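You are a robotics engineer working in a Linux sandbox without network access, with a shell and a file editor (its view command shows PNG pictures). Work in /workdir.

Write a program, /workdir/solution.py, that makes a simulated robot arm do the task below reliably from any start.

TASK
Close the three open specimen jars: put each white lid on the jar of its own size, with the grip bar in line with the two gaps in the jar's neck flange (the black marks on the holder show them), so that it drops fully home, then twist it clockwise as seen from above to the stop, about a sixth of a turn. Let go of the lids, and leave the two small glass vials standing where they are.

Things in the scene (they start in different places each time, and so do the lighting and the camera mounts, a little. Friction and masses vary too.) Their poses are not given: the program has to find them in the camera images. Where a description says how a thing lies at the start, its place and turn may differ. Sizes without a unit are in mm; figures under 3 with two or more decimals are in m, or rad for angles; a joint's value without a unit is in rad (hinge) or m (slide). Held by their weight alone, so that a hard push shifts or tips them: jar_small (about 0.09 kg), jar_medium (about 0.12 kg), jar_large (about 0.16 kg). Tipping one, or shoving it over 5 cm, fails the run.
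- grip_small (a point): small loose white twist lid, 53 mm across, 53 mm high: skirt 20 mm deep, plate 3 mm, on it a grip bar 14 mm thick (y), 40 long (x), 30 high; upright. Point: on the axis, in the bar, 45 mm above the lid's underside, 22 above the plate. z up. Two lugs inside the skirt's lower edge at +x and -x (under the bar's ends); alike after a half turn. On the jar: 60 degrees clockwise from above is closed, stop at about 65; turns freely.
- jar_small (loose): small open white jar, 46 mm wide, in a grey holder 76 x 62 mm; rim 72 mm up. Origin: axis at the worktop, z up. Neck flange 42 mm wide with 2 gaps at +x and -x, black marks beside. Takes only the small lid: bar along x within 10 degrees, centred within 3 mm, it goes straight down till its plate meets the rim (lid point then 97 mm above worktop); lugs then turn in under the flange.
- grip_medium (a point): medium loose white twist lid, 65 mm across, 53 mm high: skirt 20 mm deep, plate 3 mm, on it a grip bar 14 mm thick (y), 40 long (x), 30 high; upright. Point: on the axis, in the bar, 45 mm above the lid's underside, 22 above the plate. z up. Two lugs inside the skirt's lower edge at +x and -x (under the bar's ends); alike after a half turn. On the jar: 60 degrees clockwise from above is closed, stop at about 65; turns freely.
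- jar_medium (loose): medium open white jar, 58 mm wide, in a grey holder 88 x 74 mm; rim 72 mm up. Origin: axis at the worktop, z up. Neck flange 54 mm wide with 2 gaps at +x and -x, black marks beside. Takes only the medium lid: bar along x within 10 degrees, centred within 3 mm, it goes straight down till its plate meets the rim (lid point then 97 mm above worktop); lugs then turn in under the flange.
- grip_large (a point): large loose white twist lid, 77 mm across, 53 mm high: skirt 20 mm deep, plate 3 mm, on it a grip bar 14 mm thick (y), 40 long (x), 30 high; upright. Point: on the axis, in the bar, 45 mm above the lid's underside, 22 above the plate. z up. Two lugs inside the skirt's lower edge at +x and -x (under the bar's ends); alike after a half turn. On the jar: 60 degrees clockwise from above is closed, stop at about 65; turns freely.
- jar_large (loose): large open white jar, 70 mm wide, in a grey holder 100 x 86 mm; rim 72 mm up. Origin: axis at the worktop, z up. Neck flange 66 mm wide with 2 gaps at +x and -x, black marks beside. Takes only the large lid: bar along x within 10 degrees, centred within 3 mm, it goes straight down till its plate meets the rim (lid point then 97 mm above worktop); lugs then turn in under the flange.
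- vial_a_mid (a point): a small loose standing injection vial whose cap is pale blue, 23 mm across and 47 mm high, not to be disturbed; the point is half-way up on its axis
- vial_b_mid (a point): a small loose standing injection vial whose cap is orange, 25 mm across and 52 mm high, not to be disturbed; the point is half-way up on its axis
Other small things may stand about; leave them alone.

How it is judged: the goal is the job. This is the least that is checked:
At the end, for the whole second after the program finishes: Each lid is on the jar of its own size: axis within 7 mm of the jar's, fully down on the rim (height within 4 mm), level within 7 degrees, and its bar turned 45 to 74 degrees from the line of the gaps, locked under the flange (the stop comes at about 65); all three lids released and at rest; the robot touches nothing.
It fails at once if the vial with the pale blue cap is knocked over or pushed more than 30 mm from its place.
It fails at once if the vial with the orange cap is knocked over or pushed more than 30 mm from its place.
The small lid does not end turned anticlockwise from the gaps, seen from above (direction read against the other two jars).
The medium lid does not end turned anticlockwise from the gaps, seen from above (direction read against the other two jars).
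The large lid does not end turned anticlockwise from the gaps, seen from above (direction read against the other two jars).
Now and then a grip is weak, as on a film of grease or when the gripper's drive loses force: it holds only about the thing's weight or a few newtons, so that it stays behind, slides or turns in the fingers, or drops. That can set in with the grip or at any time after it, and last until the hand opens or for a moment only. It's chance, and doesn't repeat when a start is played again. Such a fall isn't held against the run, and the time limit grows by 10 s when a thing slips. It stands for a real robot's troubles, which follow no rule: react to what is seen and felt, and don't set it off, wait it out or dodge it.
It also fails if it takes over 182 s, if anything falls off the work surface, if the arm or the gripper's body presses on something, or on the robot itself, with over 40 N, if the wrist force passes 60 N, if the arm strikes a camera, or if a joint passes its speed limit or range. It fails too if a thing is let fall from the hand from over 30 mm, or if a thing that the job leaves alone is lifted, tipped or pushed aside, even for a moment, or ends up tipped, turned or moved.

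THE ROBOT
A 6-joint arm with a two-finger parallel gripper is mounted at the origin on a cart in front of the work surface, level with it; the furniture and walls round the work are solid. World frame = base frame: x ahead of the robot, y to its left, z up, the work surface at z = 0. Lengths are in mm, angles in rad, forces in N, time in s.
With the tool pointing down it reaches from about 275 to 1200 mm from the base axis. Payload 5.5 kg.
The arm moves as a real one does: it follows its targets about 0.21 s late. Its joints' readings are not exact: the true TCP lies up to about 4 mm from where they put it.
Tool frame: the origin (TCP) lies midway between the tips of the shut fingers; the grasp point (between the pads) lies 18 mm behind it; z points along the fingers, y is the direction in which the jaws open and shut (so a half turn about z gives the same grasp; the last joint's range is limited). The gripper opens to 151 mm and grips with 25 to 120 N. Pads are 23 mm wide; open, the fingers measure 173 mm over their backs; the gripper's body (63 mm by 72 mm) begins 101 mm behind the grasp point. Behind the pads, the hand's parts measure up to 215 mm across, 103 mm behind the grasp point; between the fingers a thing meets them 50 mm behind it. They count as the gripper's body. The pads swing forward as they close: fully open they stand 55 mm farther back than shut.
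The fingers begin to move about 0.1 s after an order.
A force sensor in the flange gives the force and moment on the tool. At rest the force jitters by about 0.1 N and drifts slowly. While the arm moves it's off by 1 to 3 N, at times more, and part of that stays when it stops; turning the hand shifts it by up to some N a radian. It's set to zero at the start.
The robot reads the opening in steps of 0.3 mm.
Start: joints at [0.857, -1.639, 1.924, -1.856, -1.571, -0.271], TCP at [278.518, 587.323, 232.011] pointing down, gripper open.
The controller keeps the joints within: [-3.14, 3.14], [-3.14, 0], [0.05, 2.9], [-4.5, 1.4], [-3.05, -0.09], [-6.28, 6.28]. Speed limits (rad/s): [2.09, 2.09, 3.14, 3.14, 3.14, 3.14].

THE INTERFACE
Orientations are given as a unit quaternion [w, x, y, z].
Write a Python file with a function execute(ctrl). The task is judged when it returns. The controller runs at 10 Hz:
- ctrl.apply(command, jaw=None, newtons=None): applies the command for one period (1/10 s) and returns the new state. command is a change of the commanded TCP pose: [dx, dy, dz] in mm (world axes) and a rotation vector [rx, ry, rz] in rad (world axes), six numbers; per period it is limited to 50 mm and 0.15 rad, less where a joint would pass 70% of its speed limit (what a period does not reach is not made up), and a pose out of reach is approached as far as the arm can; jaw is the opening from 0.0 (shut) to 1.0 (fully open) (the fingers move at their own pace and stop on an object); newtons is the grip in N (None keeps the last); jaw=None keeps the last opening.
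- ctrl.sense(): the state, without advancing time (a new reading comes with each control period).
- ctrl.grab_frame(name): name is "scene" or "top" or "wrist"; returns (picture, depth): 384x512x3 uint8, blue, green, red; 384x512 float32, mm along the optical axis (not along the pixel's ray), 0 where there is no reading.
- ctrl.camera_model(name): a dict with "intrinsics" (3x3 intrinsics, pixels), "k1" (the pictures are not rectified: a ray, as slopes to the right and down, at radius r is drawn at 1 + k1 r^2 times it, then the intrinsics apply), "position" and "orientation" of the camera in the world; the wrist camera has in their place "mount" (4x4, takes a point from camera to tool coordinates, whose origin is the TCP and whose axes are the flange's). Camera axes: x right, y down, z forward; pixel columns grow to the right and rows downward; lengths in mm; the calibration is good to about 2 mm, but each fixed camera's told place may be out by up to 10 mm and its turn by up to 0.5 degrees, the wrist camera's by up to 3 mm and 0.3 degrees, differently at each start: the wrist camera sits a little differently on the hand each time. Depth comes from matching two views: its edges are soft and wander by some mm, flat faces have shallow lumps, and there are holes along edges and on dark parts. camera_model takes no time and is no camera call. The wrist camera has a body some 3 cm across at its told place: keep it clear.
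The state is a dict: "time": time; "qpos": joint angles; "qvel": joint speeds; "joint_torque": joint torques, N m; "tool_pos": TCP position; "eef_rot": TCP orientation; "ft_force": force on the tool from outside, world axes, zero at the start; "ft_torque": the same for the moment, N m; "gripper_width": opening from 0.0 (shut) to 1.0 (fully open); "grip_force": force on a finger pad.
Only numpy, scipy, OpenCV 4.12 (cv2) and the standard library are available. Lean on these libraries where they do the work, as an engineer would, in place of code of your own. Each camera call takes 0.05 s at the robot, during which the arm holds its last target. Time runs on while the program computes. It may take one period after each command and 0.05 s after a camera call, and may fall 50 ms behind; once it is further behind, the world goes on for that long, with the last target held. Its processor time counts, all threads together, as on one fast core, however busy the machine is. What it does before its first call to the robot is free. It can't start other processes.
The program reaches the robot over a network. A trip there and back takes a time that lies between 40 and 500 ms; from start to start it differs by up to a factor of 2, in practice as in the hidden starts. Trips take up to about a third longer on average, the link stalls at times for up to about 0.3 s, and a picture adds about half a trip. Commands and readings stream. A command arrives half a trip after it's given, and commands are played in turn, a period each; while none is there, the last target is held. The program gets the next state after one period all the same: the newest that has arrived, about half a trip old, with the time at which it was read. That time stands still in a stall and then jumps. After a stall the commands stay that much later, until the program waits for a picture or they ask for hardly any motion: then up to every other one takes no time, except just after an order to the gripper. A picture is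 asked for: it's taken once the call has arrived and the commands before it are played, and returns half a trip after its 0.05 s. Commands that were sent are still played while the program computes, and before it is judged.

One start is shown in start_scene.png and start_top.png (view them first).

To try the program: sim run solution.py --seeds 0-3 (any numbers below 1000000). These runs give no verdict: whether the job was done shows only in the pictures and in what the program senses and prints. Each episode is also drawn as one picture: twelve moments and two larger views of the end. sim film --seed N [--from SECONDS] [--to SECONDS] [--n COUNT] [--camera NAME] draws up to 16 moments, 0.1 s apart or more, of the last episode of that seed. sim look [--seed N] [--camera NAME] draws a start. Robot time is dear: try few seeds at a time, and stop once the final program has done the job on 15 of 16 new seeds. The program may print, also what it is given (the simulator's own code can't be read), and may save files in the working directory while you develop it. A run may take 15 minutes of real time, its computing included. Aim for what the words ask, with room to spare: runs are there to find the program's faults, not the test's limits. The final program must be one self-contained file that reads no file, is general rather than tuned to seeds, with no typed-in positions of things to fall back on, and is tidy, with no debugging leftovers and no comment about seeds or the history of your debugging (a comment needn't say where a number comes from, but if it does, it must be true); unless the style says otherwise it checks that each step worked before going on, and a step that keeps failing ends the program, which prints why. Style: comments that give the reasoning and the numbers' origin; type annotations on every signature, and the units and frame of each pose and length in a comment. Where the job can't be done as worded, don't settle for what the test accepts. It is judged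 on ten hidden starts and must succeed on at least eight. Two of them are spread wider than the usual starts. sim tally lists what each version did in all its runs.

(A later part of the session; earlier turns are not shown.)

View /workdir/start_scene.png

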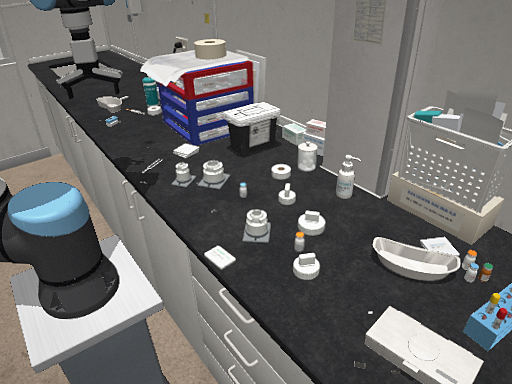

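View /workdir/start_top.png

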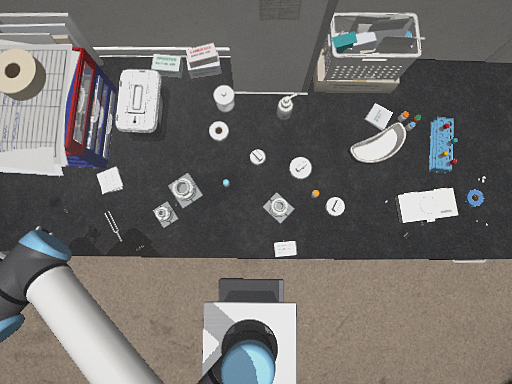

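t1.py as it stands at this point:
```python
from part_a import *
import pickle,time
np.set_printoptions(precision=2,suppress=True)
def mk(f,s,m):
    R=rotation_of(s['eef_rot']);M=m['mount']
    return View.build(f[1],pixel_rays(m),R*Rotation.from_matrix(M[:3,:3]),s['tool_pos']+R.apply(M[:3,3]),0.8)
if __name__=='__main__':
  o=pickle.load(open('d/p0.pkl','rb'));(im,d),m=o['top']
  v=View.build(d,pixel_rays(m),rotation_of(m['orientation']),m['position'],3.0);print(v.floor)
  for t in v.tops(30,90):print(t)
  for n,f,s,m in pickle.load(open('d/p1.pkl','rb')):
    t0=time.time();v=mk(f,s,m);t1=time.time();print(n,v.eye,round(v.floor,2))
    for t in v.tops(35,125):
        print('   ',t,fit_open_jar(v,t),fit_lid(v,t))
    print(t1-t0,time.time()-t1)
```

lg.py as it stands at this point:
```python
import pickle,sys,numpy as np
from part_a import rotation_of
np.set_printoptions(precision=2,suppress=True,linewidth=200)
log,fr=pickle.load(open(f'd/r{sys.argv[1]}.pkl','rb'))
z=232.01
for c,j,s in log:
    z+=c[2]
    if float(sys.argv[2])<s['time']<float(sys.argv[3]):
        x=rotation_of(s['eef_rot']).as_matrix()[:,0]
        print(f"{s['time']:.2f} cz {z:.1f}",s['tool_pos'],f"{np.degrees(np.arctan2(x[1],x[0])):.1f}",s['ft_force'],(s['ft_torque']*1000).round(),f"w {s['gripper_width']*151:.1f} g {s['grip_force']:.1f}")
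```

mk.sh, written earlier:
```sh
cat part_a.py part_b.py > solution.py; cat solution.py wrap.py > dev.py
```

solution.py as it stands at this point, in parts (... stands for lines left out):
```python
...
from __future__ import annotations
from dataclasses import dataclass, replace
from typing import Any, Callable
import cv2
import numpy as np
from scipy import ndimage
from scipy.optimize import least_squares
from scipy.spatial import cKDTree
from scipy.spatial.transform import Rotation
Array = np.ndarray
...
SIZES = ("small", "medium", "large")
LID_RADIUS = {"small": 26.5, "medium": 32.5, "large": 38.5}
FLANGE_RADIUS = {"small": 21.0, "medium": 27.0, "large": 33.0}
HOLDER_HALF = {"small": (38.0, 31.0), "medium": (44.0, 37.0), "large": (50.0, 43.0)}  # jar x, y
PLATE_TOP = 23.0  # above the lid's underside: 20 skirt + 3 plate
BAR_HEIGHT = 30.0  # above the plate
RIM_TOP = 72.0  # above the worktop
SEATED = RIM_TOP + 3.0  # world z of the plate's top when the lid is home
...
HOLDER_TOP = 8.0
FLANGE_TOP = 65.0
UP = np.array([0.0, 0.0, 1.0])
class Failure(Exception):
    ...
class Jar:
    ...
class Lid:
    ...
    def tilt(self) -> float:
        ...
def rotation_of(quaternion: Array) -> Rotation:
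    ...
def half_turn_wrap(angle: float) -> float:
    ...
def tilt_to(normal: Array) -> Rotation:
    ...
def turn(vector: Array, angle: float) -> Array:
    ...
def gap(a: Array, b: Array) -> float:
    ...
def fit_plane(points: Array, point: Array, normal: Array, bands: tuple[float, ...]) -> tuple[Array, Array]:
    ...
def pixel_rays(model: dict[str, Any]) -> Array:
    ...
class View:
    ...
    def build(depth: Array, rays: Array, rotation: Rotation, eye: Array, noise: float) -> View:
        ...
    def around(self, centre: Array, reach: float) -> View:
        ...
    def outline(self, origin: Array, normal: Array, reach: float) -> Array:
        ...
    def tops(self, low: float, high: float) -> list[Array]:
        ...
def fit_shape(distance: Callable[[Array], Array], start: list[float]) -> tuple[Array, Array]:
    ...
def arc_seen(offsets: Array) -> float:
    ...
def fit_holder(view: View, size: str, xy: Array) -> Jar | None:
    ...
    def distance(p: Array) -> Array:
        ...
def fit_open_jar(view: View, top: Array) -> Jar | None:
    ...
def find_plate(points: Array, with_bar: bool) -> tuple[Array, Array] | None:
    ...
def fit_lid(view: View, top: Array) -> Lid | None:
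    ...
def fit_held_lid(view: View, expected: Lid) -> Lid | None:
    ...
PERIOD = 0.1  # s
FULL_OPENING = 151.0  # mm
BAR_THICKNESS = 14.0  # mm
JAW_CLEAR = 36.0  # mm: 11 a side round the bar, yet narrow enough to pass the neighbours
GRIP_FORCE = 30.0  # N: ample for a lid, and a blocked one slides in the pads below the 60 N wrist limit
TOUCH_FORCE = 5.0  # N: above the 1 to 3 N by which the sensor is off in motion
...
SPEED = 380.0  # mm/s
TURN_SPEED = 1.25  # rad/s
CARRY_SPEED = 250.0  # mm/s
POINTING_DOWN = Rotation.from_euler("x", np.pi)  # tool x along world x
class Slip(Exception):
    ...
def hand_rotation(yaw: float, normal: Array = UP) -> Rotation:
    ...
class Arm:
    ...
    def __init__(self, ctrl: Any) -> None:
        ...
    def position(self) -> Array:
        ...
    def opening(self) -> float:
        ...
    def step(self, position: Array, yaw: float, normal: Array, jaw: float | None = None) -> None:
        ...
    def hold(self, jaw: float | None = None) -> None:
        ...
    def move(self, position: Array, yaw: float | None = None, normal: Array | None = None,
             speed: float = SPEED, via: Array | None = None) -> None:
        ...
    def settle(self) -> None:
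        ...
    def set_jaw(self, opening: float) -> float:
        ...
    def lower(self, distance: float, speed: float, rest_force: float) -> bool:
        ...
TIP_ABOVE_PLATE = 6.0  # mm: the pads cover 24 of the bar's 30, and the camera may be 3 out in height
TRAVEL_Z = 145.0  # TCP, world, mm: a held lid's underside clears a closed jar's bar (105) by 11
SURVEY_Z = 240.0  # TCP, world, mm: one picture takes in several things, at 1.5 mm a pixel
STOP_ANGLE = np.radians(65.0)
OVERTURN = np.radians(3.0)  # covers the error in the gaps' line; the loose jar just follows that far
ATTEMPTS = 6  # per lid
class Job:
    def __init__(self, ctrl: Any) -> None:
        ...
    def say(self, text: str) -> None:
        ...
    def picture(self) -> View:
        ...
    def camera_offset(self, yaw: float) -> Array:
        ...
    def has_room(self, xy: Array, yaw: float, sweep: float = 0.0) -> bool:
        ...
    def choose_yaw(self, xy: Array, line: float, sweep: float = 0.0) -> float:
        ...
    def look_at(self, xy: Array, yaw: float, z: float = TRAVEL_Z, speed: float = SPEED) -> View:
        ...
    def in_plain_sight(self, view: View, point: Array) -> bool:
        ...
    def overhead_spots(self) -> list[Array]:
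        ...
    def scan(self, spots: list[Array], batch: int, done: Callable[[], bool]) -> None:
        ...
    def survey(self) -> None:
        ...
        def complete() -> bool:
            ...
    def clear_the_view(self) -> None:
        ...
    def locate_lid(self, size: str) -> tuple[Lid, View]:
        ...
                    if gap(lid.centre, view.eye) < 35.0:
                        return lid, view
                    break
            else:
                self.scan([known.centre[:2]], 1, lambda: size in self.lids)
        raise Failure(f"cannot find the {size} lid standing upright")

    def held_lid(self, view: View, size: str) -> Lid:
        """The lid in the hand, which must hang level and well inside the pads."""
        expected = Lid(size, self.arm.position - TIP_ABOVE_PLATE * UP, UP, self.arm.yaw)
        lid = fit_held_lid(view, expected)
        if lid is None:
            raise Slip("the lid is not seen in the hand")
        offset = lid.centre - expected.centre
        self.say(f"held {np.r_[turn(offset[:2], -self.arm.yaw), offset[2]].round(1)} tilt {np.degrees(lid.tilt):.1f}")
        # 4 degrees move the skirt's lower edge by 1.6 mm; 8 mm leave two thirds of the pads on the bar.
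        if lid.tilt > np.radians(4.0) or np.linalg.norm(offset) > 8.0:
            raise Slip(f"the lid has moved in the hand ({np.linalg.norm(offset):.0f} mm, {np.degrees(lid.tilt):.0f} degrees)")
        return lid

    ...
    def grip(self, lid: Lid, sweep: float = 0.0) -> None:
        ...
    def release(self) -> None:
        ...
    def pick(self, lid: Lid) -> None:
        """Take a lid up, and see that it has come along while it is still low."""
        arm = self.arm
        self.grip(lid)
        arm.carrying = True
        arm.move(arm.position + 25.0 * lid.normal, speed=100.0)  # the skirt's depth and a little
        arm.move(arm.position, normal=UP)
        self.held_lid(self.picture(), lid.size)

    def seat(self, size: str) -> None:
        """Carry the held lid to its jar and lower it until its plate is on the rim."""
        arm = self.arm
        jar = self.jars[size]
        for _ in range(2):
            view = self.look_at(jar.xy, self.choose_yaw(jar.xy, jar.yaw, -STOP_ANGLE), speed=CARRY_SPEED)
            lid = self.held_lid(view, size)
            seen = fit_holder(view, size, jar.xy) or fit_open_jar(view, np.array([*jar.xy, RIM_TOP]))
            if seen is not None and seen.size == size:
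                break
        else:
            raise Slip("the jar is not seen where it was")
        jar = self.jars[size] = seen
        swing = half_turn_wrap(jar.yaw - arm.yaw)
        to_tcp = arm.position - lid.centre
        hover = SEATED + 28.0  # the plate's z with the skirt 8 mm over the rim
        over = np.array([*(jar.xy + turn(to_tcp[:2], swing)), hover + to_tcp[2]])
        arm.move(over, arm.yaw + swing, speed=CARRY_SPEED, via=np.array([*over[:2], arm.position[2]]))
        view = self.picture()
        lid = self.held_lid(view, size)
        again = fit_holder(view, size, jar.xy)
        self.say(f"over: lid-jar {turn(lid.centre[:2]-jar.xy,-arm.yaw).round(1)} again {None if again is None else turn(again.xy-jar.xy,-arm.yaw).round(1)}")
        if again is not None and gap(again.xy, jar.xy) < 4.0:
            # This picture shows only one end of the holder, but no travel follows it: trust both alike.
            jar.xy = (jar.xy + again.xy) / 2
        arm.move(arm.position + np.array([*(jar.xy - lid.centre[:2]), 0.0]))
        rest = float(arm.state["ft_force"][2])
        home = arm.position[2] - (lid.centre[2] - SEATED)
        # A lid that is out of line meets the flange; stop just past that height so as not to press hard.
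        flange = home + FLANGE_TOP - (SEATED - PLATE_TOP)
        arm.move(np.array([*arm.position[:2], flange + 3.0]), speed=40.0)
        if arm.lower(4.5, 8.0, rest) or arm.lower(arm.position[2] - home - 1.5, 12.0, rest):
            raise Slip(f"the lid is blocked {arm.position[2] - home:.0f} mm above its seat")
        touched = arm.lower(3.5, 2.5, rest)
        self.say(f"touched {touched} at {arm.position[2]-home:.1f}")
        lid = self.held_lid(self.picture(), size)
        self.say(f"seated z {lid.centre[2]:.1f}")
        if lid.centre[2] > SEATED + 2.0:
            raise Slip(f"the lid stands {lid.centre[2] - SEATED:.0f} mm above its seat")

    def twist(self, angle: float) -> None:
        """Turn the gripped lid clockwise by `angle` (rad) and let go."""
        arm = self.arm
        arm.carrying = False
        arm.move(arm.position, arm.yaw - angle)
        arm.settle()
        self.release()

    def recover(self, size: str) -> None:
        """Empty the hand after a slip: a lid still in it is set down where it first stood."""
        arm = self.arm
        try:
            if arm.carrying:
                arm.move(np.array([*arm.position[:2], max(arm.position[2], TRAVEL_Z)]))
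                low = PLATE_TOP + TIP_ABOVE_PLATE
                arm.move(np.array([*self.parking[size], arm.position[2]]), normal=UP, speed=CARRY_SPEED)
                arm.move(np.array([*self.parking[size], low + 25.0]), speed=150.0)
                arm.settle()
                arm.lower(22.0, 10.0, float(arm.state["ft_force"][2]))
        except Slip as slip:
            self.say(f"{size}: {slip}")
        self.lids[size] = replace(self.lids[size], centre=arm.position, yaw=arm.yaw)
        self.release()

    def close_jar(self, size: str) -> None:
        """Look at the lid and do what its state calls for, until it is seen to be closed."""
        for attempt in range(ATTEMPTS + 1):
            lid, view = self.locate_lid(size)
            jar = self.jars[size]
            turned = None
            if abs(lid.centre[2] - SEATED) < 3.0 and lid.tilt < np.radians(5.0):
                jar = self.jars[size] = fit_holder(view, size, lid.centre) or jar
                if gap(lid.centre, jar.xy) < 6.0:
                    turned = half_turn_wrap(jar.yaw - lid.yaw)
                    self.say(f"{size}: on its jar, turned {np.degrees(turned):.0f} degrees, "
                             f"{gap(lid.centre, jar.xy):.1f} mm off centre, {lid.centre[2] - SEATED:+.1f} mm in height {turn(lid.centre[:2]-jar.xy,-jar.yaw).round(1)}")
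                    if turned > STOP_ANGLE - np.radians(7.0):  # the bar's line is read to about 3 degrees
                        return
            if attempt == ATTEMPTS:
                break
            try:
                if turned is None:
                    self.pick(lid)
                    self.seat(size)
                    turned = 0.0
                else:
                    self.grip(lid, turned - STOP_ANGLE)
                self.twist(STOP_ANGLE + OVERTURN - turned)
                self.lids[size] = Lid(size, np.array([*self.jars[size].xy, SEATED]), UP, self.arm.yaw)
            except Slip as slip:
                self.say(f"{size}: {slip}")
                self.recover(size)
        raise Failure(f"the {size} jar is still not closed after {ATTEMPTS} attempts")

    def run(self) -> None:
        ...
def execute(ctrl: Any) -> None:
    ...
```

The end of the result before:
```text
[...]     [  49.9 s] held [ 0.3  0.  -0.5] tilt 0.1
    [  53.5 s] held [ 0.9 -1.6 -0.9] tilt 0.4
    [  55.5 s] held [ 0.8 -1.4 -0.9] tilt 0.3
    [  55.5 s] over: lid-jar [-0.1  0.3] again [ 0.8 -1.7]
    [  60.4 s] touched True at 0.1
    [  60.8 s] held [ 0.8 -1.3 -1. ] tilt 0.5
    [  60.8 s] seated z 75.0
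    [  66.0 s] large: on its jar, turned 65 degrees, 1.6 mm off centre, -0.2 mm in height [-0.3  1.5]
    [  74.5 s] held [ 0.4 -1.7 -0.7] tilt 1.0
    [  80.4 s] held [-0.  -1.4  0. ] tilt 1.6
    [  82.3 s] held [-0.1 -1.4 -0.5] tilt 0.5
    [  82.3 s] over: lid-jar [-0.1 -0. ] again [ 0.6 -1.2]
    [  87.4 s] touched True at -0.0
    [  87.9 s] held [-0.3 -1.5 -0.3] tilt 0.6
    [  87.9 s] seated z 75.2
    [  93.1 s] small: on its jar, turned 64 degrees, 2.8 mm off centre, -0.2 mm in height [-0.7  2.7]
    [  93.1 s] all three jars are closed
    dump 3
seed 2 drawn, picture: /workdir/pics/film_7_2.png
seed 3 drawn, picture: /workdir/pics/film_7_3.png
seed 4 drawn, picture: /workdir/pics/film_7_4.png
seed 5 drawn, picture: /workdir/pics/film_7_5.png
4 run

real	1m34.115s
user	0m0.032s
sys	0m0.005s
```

```bash
cd /workdir; cat > t3.py <<'E'
from t1 import *
import sys
def mark(f,v,j,yaw):
    rays=v.points-v.eye; hit=v.eye+rays*((8-v.eye[2])/rays[...,2])[...,None]
    q=turn(hit[...,:2]-j.xy,-yaw); hx=HOLDER_HALF[j.size][0]
    k=(q[...,0]>hx-6)&(q[...,0]<hx-2)&(abs(q[...,1])<6)
    g=f[0].mean(2)[k]; w=np.clip(np.percentile(g,55)-g-8,0,None)
    return (q[k][:,1]*w).sum()/w.sum()
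for r in sys.argv[1:]:
  log,fr=pickle.load(open(f'd/r{r}.pkl','rb'))
  for i,(n,f,s,m) in enumerate(fr[:-1]):
    if n!='wrist' or s['gripper_width']>0.12 or s['tool_pos'][2]<135: continue
    v=mk(f,s,m); j=fit_open_jar(v,np.array([*v.eye[:2],70]))
    if j is None: continue
    n2,f2,s2,m2=fr[i+1]; v2=mk(f2,s2,m2); j2=fit_holder(v2,j.size,j.xy)
    x=rotation_of(s2['eef_rot']).as_matrix()[:,0]; yaw=np.arctan2(x[1],x[0])
    print(r,j.size,'mark far %.2f near %.2f'%(mark(f,v,j,yaw),mark(f2,v2,j,yaw)),'again',None if j2 is None else turn(j2.xy-j.xy,-yaw))
E
python3 t3.py 0 1 2 3 4; python3 lg.py 4 18.3 20.5;  python3 lg.py 4 58.5 64.6
```

```text
0 large mark far 0.31 near -0.58 again [ 0.87 -1.36]
0 small mark far 0.30 near -0.39 again [-0.43 -0.74]
0 medium mark far 0.07 near -0.93 again [ 0.29 -0.82]
1 medium mark far 0.95 near 0.54 again [ 0.53 -0.9 ]
1 large mark far 0.79 near 0.09 again [-0.32 -0.55]
1 small mark far 0.05 near -0.64 again [-0.13 -0.43]
2 medium mark far -0.29 near -1.34 again [ 0.15 -1.24]
2 small mark far -0.19 near -0.91 again [-1.02 -0.64]
2 large mark far 0.09 near -0.94 again [ 0.44 -0.78]
3 medium mark far 0.17 near -0.74 again [ 0.59 -1.01]
3 large mark far 0.38 near -0.10 again [ 0.75 -1.69]
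3 small mark far 0.83 near 0.38 again [ 0.57 -1.24]
4 large mark far 0.40 near -0.44 again [ 0.44 -0.64]
4 medium mark far 0.36 near -1.01 again [ 0.76 -1.22]
4 small mark far -0.61 near -1.21 again [ 0.16 -1.56]
18.35 cz 29.1 [ 527.06 -356.57   30.27] -75.3 [-0.79 -2.44  0.17] [-61. -16.  -6.] w 36.1 g 0.0
18.46 cz 29.1 [ 527.07 -356.59   29.59] -75.3 [-0.83 -2.7  -0.09] [-65. -13.  -6.] w 36.1 g 0.0
18.54 cz 29.1 [ 527.08 -356.6    29.35] -75.3 [-0.95 -2.86  0.01] [-66.  -3.  -5.] w 36.1 g 0.0
18.66 cz 29.1 [ 527.09 -356.61   29.21] -75.3 [-0.83 -2.76 -0.15] [-63.  -5.  -3.] w 36.1 g 0.0
18.76 cz 29.1 [ 527.09 -356.61   29.15] -75.3 [-0.78 -2.56 -0.19] [-52. -17.  -1.] w 36.1 g 0.0
18.86 cz 29.1 [ 527.09 -356.61   29.13] -75.3 [-0.74 -2.59 -0.27] [-52. -19.  -4.] w 34.6 g 0.0
18.96 cz 29.1 [ 527.09 -356.61   29.12] -75.3 [-0.89 -2.67 -0.07] [-77. -11.  -1.] w 22.7 g 0.0
19.06 cz 29.1 [ 527.09 -356.61   29.12] -75.3 [-0.76 -2.9  -0.06] [-67. -11.  -3.] w 17.6 g 0.0
19.14 cz 29.1 [ 527.09 -356.61   29.11] -75.3 [-0.92 -2.81 -0.24] [-68. -16.  -5.] w 16.1 g 0.0
19.25 cz 29.1 [ 527.11 -356.64   29.14] -75.3 [-4.55 -1.34 12.69] [ 618. 1061.  -30.] w 13.7 g 10.1
19.33 cz 29.1 [ 527.24 -356.79   29.34] -75.3 [-1.64 -2.51  3.47] [125. 179.  -8.] w 12.8 g 25.5
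19.44 cz 29.1 [ 527.27 -356.82   29.38] -75.3 [-1.55 -2.45  4.03] [118. 150.  -7.] w 12.5 g 29.8
19.56 cz 29.1 [ 527.27 -356.82   29.38] -75.3 [-1.58 -2.49  3.95] [120. 165.   1.] w 12.5 g 29.8
19.62 cz 29.1 [ 527.27 -356.82   29.38] -75.3 [-1.54 -2.56  3.82] [115. 154.   8.] w 12.5 g 29.8
19.75 cz 33.0 [ 527.27 -356.82   29.38] -75.3 [-1.62 -2.42  3.89] [109. 156.   9.] w 12.5 g 29.8
19.86 cz 41.6 [ 527.27 -356.82   29.38] -75.3 [-1.51 -2.56  3.77] [118. 150.  -1.] w 12.5 g 29.8
19.93 cz 50.2 [ 527.27 -356.82   29.38] -75.3 [-1.53 -2.49  4.03] [107. 147.  10.] w 12.5 g 29.8
20.02 cz 54.1 [ 527.25 -356.8    29.44] -75.3 [-0.7  -2.98  0.69] [-116. -203.  -15.] w 12.5 g 29.6
20.13 cz 54.1 [ 526.99 -356.5    30.69] -75.3 [-1.17 -2.89 -1.64] [-46. -17. -15.] w 12.5 g 29.6
20.26 cz 54.1 [ 527.   -356.5    36.26] -75.3 [-1.03 -3.07 -1.74] [-61. -21.  -6.] w 12.5 g 29.6
20.36 cz 54.1 [ 527.12 -356.64   42.65] -75.3 [-1.28 -2.19 -1.18] [-54. -31.  -7.] w 12.5 g 29.7
20.44 cz 54.1 [ 527.22 -356.75   47.34] -75.3 [-1.2  -2.77 -0.93] [-58. -23.  -9.] w 13.7 g 4.6
58.55 cz 87.7 [ 684.5  -185.38   92.48] -124.6 [-2.01 -2.13  0.06] [-43.   6.   7.] w 12.8 g 21.1
58.68 cz 86.5 [ 684.52 -185.39   91.84] -124.6 [-2.3 -2.3 -0.2] [-33.  21.   5.] w 12.8 g 21.1
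58.79 cz 85.3 [ 684.51 -185.39   90.87] -124.6 [-1.91 -1.66 -0.26] [-40.  13.  -2.] w 12.8 g 21.1
58.89 cz 84.1 [ 684.5  -185.38   89.83] -124.6 [-2.26 -2.23 -0.19] [-37.   3.   6.] w 12.8 g 21.1
58.98 cz 82.9 [ 684.5  -185.38   88.82] -124.6 [-1.79 -2.04 -0.31] [-40.  16. -10.] w 12.8 g 21.1
59.09 cz 82.5 [ 684.5  -185.38   87.57] -124.6 [-1.72 -2.11  0.02] [-52.  11.  -1.] w 12.8 g 21.1
59.19 cz 82.5 [ 684.5  -185.38   86.39] -124.6 [-2.01 -2.07 -0.57] [-41.   5.   6.] w 12.8 g 21.1
59.28 cz 82.5 [ 684.5  -185.38   85.3 ] -124.6 [-1.89 -1.94 -0.21] [-36.  12.  -8.] w 12.8 g 21.1
59.38 cz 82.5 [ 684.49 -185.38   84.26] -124.6 [-1.9  -2.43 -0.42] [-41.  20.   0.] w 12.8 g 21.1
59.49 cz 82.5 [ 684.48 -185.37   83.3 ] -124.6 [-2.02 -2.12 -0.27] [-41.  15.   3.] w 12.8 g 21.1
59.59 cz 82.5 [ 684.48 -185.37   82.87] -124.6 [-2.09 -2.32 -0.06] [-43.  11.  -6.] w 12.8 g 21.1
59.67 cz 82.5 [ 684.49 -185.38   82.7 ] -124.6 [-2.03 -2.07  0.2 ] [-47.   7.  -5.] w 12.8 g 21.1
59.79 cz 82.3 [ 684.49 -185.38   82.58] -124.6 [-2.02 -1.92 -0.03] [-44.  16.   6.] w 12.8 g 21.1
59.89 cz 82.0 [ 684.49 -185.38   82.54] -124.6 [-2.21 -2.07  0.14] [-44.  12.  -0.] w 12.8 g 21.1
59.99 cz 81.8 [ 684.49 -185.38   82.52] -124.6 [-1.98 -2.14  0.03] [-43.  10.  -4.] w 12.8 g 21.1
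60.09 cz 81.5 [ 684.5  -185.38   82.5 ] -124.6 [-2.02 -1.89  0.12] [-47.   5.  -2.] w 12.8 g 21.1
60.18 cz 81.3 [ 684.5  -185.38   82.4 ] -124.6 [-1.93 -2.06 -0.03] [-49.  11.   9.] w 12.8 g 21.1
60.27 cz 81.0 [ 684.5  -185.38   82.24] -124.6 [-2.25 -1.78 -0.18] [-37.  11. -10.] w 12.8 g 21.1
60.38 cz 80.8 [ 684.5  -185.38   82.  ] -124.6 [-2.24 -1.93 -0.32] [-44.  12.  -5.] w 12.8 g 21.1
60.48 cz 80.5 [ 684.5  -185.38   81.79] -124.6 [-2.37 -1.97 -0.16] [-51.  17.   8.] w 12.8 g 21.1
60.58 cz 80.3 [ 684.5  -185.38   81.55] -124.6 [-1.97 -1.89  0.04] [-45.  20.   1.] w 12.8 g 21.1
60.69 cz 80.0 [ 684.57 -185.45   81.37] -124.6 [-2.77 -2.09  1.99] [-48. 271.   3.] w 13.1 g 21.1
60.78 cz 79.8 [ 684.61 -185.46   81.21] -124.6 [-2.91 -1.61  2.59] [ 52. 315.  -3.] w 13.1 g 21.1
60.89 cz 79.5 [ 684.62 -185.45   80.96] -124.6 [-2.75 -1.54  2.7 ] [102. 292.   7.] w 13.1 g 21.1
60.99 cz 79.3 [ 684.62 -185.44   80.71] -124.6 [-3.03 -1.39  2.94] [128. 296.   3.] w 13.1 g 21.1
61.08 cz 79.0 [ 684.62 -185.44   80.5 ] -124.6 [-2.8  -1.44  2.96] [138. 292.   4.] w 13.1 g 21.1
61.17 cz 79.0 [ 684.62 -185.44   80.25] -124.6 [-2.9  -1.53  2.81] [143. 283.   6.] w 13.1 g 21.1
61.29 cz 79.0 [ 684.62 -185.44   79.96] -124.6 [-2.94 -1.59  2.77] [143. 293.   3.] w 13.1 g 21.1
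61.39 cz 79.0 [ 684.62 -185.44   79.71] -124.6 [-2.64 -1.61  2.75] [141. 284.   1.] w 13.1 g 21.1
61.45 cz 79.0 [ 684.62 -185.44   79.57] -124.6 [-2.64 -1.56  2.76] [142. 282.   1.] w 13.1 g 21.1
61.58 cz 79.0 [ 684.62 -185.43   79.34] -124.6 [-2.73 -1.56  2.64] [142. 278.   1.] w 13.1 g 21.1
61.69 cz 79.0 [ 684.62 -185.43   79.27] -124.6 [-2.46 -1.24  2.6 ] [141. 282.   0.] w 13.1 g 21.1
61.78 cz 79.0 [ 684.62 -185.44   79.24] -124.6 [-2.76 -1.46  2.73] [147. 300.   6.] w 13.1 g 21.1
61.88 cz 79.0 [ 684.62 -185.43   79.22] -124.6 [-2.73 -1.37  2.66] [154. 276.  -2.] w 13.1 g 21.1
62.48 cz 79.0 [ 684.62 -185.44   79.21] -124.6 [-2.6  -1.54  2.79] [145. 305.  -2.] w 13.1 g 21.1
62.58 cz 79.0 [ 684.62 -185.43   79.21] -124.6 [-2.81 -1.56  2.72] [140. 295.  -2.] w 13.1 g 21.1
62.66 cz 79.0 [ 684.62 -185.44   79.21] -124.6 [-2.79 -1.6   2.66] [160. 299.  -4.] w 13.1 g 21.1
62.77 cz 79.0 [ 684.64 -185.44   79.21] -124.7 [-2.28 -1.6   2.04] [75. 69.  4.] w 13.1 g 21.0
62.87 cz 79.0 [ 684.67 -185.44   79.21] -125.4 [-1.92 -1.45  2.11] [ 58. -72.  16.] w 13.1 g 21.0
62.97 cz 79.0 [ 684.68 -185.44   79.21] -127.0 [-2.14 -1.52  2.29] [ 51. -87.  11.] w 13.1 g 21.0
63.08 cz 79.0 [ 684.68 -185.44   79.2 ] -130.0 [-2.46 -1.85  1.62] [ 57. -83.   9.] w 13.1 g 21.0
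63.14 cz 79.0 [ 684.67 -185.44   79.2 ] -132.5 [-2.42 -1.56  1.73] [ 53. -82.  19.] w 13.1 g 21.0
63.27 cz 79.0 [ 684.67 -185.44   79.2 ] -138.4 [-1.75 -1.82  1.27] [ 42. -71.  18.] w 13.1 g 21.0
63.38 cz 79.0 [ 684.66 -185.45   79.2 ] -145.0 [-2.22 -1.17  2.16] [ 40. -54.  15.] w 13.1 g 21.0
63.48 cz 79.0 [ 684.65 -185.45   79.19] -151.1 [-3.43 -1.15  2.32] [18. 22.  3.] w 13.1 g 21.0
63.58 cz 79.0 [ 684.65 -185.46   79.19] -156.7 [-2.66 -0.93  1.69] [-2. 45. 12.] w 13.1 g 21.0
63.68 cz 79.0 [ 684.64 -185.46   79.19] -163.4 [-2.6  -1.03  1.98] [11. 45. 15.] w 13.1 g 21.0
63.77 cz 79.0 [ 684.64 -185.46   79.19] -169.0 [-2.43 -0.67  1.85] [20. 64. 15.] w 13.1 g 21.0
63.87 cz 79.0 [ 684.64 -185.45   79.19] -174.3 [-2.66 -0.71  1.38] [30. 88. 13.] w 13.1 g 21.0
63.98 cz 79.0 [ 684.63 -185.45   79.18] 179.6 [-3.38 -0.4   1.71] [ 33. 101.  14.] w 13.1 g 21.0
64.08 cz 79.0 [ 684.63 -185.45   79.18] 175.5 [-1.82 -0.64  2.5 ] [ 48. 125.  13.] w 13.1 g 21.0
64.17 cz 79.0 [ 684.63 -185.42   79.18] 172.2 [-1.11 -0.62  1.73] [174. -13.  30.] w 13.1 g 21.0
64.27 cz 79.0 [ 684.64 -185.42   79.18] 169.9 [-1.91 -0.04  1.13] [148. -23.  36.] w 13.1 g 21.0
64.38 cz 79.0 [ 684.64 -185.42   79.18] 168.5 [-1.89 -0.37  1.51] [145. -37.  36.] w 13.1 g 21.0
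64.47 cz 79.0 [ 684.64 -185.42   79.18] 167.9 [-2.01  0.01  1.51] [133. -37.  25.] w 13.1 g 21.0
64.58 cz 79.0 [ 684.65 -185.42   79.18] 167.7 [-2.07 -0.14  1.65] [142. -14.  40.] w 13.1 g 21.0
```

```bash
cd /workdir; python3 - <<'E'
b=open('part_b.py').read()
i=b.index("    def recover("); j=b.index("    def close_jar(")
b=b[:i]+'''    def set_down(self, size: str) -> None:
        """Bring the held lid, however it hangs, to just over the worktop where it first stood."""
        arm = self.arm
        place = self.parking[size]
        standing = PLATE_TOP + TIP_ABOVE_PLATE  # TCP z at which a well held lid touches the worktop, mm
        if gap(arm.position, place) > 10.0:
            clear = max(arm.position[2], TRAVEL_Z + 15.0)  # a lid that has slid hangs lower
            arm.move(np.array([*arm.position[:2], clear]), speed=CARRY_SPEED)
            arm.move(np.array([*place, clear]), normal=UP, speed=CARRY_SPEED)
        arm.move(np.array([*arm.position[:2], min(arm.position[2], standing + 40.0)]), speed=150.0)
        lid = fit_held_lid(self.picture(), self.gripped_pose(size))
        if lid is None:
            arm.lower(arm.position[2] - standing - 10.0, 6.0, float(arm.state["ft_force"][2]))
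        else:
            lowest = lid.centre[2] - PLATE_TOP * np.cos(lid.tilt) - LID_RADIUS[size] * np.sin(lid.tilt)
            arm.move(arm.position - max(lowest - 2.0, 0.0) * UP, speed=80.0)
            arm.settle()

    def recover(self, size: str) -> None:
        """Empty the hand after a slip, and note where to look for the lid."""
        arm = self.arm
        try:
            if arm.carrying:
                self.set_down(size)
        except Slip as slip:
            self.say(f"{size}: {slip}")
        self.lids[size] = replace(self.lids[size], centre=arm.state["tool_pos"], yaw=arm.yaw)
        self.release()

'''+b[j:]
b=b.replace('''    def held_lid(self, view: View, size: str) -> Lid:
        """The lid in the hand, which must hang level and well inside the pads."""
        expected = Lid(size, self.arm.position - TIP_ABOVE_PLATE * UP, UP, self.arm.yaw)
''','''    def gripped_pose(self, size: str) -> Lid:
        """Where a lid is if it has not moved in the downward-pointing hand."""
        return Lid(size, self.arm.position - TIP_ABOVE_PLATE * UP, UP, self.arm.yaw)

    def held_lid(self, view: View, size: str, slide: float = 10.0) -> Lid:
        """The lid in the hand. It must hang level and have slid by at most `slide`, mm (the pads cover 24)."""
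        expected = self.gripped_pose(size)
''')
b=b.replace("; 8 mm leave two thirds of the pads on the bar.","; sideways the camera mount alone can show 6.")
b=b.replace("or np.linalg.norm(offset) > 8.0:","or abs(offset[2]) > slide or gap(lid.centre, expected.centre) > 10.0:")
b=b.replace("self.held_lid(self.picture(), lid.size)","self.held_lid(self.picture(), lid.size, slide=2.5)  # a grip that slides already is not fit for the carry")
b=b.replace("home - 1.5, 12.0, rest)","home - 1.5, 8.0, rest)")
open('part_b.py','w').write(b)
w=open('wrap.py').read()
w=w.replace("    i=0\n","""    seg=[];jaw=1;n=0
    for c,j,s in r.log:
        if j is not None:
            if j!=jaw: n=0
            jaw=j
        n+=1
        if jaw==0 and n>8 and s['grip_force']<27:
            if seg and s['time']-seg[-1][1]<1: seg[-1][1]=round(s['time'],1); seg[-1][2]=min(seg[-1][2],round(s['grip_force']))
            else: seg.append([round(s['time'],1),round(s['time'],1),round(s['grip_force'])])
    print('weak',seg)
    i=0
""")
open('wrap.py','w').write(w)
E
sh mk.sh; sim run dev.py --seeds 6-13 > o.txt; grep -v -E "held|over:|touched True|seated" o.txt
```

```text
seed 6: ran (84.84 s, 0.28 s of it while the program computed)
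  peaks (forces smoothed over 0.04 s; joint_speed as a share of its limit): {'wrist_N': 15.93, 'joint_speed': 0.46}
  printed:
    [   9.6 s] surveyed
    [  33.9 s] medium: on its jar, turned 63 degrees, 1.3 mm off centre, +0.2 mm in height [ 0.4 -1.2]
    [  58.0 s] small: on its jar, turned 63 degrees, 1.9 mm off centre, +0.3 mm in height [ 0.6 -1.8]
    [  83.0 s] large: on its jar, turned 66 degrees, 1.4 mm off centre, +0.2 mm in height [ 0.1 -1.4]
    [  83.0 s] all three jars are closed
    weak []
    dump 5
seed 7: ran (86.99 s, 0.13 s of it while the program computed)
  peaks (forces smoothed over 0.04 s; joint_speed as a share of its limit): {'wrist_N': 21.67, 'joint_speed': 0.36}
  printed:
    [  11.7 s] surveyed
    [  36.2 s] medium: on its jar, turned 64 degrees, 1.5 mm off centre, +0.1 mm in height [0.2 1.4]
    [  61.0 s] small: on its jar, turned 63 degrees, 1.2 mm off centre, +0.2 mm in height [-0.2  1.2]
    [  85.1 s] large: on its jar, turned 65 degrees, 1.5 mm off centre, +0.1 mm in height [-0.2  1.5]
    [  85.1 s] all three jars are closed
    weak []
    dump 8
seed 8: ran (92.15 s, 0.2 s of it while the program computed)
  peaks (forces smoothed over 0.04 s; joint_speed as a share of its limit): {'wrist_N': 15.8, 'joint_speed': 0.56}
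  printed:
    [  13.0 s] surveyed
    [  36.9 s] medium: on its jar, turned 64 degrees, 0.1 mm off centre, -0.1 mm in height [0.1 0. ]
    [  62.9 s] large: on its jar, turned 63 degrees, 0.6 mm off centre, -0.1 mm in height [0.3 0.5]
    [  90.2 s] small: on its jar, turned 63 degrees, 0.3 mm off centre, -0.0 mm in height [0.3 0.2]
    [  90.2 s] all three jars are closed
    weak []
    dump 7
seed 9: ran (84.72 s, 0.22 s of it while the program computed)
  peaks (forces smoothed over 0.04 s; joint_speed as a share of its limit): {'wrist_N': 14.35, 'joint_speed': 0.49}
  printed:
    [  10.4 s] surveyed
    [  33.7 s] small: on its jar, turned 61 degrees, 1.1 mm off centre, +0.3 mm in height [-0.   1.1]
    [  58.5 s] large: on its jar, turned 66 degrees, 0.7 mm off centre, +0.1 mm in height [ 0.1 -0.7]
    [  82.8 s] medium: on its jar, turned 64 degrees, 2.6 mm off centre, +0.1 mm in height [ 0.1 -2.6]
    [  82.8 s] all three jars are closed
    weak []
    dump 6
seed 10: ran (98.64 s, 0.18 s of it while the program computed)
  peaks (forces smoothed over 0.04 s; joint_speed as a share of its limit): {'wrist_N': 19.47, 'joint_speed': 0.47}
  printed:
    [  11.9 s] surveyed
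    [  39.4 s] small: on its jar, turned 63 degrees, 0.6 mm off centre, -0.3 mm in height [-0.1 -0.6]
    [  62.2 s] touched False at -2.0
    [  68.2 s] large: on its jar, turned 65 degrees, 0.5 mm off centre, -0.4 mm in height [ 0.2 -0.4]
    [  96.4 s] medium: on its jar, turned 64 degrees, 0.7 mm off centre, -0.4 mm in height [-0.4 -0.6]
    [  96.4 s] all three jars are closed
    weak [[47.2, 65.2, 16]]
    dump 9
seed 11: ran (103.6 s, 0.23 s of it while the program computed)
  peaks (forces smoothed over 0.04 s; joint_speed as a share of its limit): {'wrist_N': 25.67, 'joint_speed': 0.5}
  printed:
    [  13.8 s] surveyed
    [  42.8 s] medium: on its jar, turned 65 degrees, 1.2 mm off centre, -0.1 mm in height [-0.1 -1.2]
    [  71.0 s] large: on its jar, turned 65 degrees, 1.8 mm off centre, -0.2 mm in height [ 0.6 -1.7]
    [ 101.4 s] small: on its jar, turned 62 degrees, 0.4 mm off centre, -0.1 mm in height [0.  0.4]
    [ 101.4 s] all three jars are closed
    weak []
    dump 12
seed 12: ran (94.69 s, 0.17 s of it while the program computed)
  peaks (forces smoothed over 0.04 s; joint_speed as a share of its limit): {'wrist_N': 19.99, 'joint_speed': 0.54}
  printed:
    [  13.8 s] surveyed
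    [  38.8 s] medium: on its jar, turned 63 degrees, 0.6 mm off centre, +0.1 mm in height [0.1 0.5]
    [  64.4 s] large: on its jar, turned 63 degrees, 2.2 mm off centre, +0.1 mm in height [ 0.1 -2.2]
    [  92.7 s] small: on its jar, turned 63 degrees, 2.9 mm off centre, +0.1 mm in height [-0.4  2.9]
    [  92.7 s] all three jars are closed
    weak []
    dump 10
seed 13: ran (91.73 s, 0.22 s of it while the program computed)
  peaks (forces smoothed over 0.04 s; joint_speed as a share of its limit): {'wrist_N': 20.7, 'joint_speed': 0.44}
  printed:
    [  12.4 s] surveyed
    [  38.3 s] large: on its jar, turned 65 degrees, 0.7 mm off centre, -0.0 mm in height [-0.6  0.3]
    [  64.7 s] small: on its jar, turned 65 degrees, 1.4 mm off centre, +0.0 mm in height [-0.2  1.4]
    [  89.7 s] medium: on its jar, turned 64 degrees, 0.6 mm off centre, -0.0 mm in height [-0.   0.6]
    [  89.7 s] all three jars are closed
    weak []
    dump 11
seed 6 drawn, picture: /workdir/pics/film_15_6.png
seed 7 drawn, picture: /workdir/pics/film_15_7.png
seed 8 drawn, picture: /workdir/pics/film_15_8.png
seed 9 drawn, picture: /workdir/pics/film_15_9.png
seed 10 drawn, picture: /workdir/pics/film_15_10.png
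seed 11 drawn, picture: /workdir/pics/film_15_11.png
seed 12 drawn, picture: /workdir/pics/film_15_12.png
seed 13 drawn, picture: /workdir/pics/film_15_13.png
8 run
```

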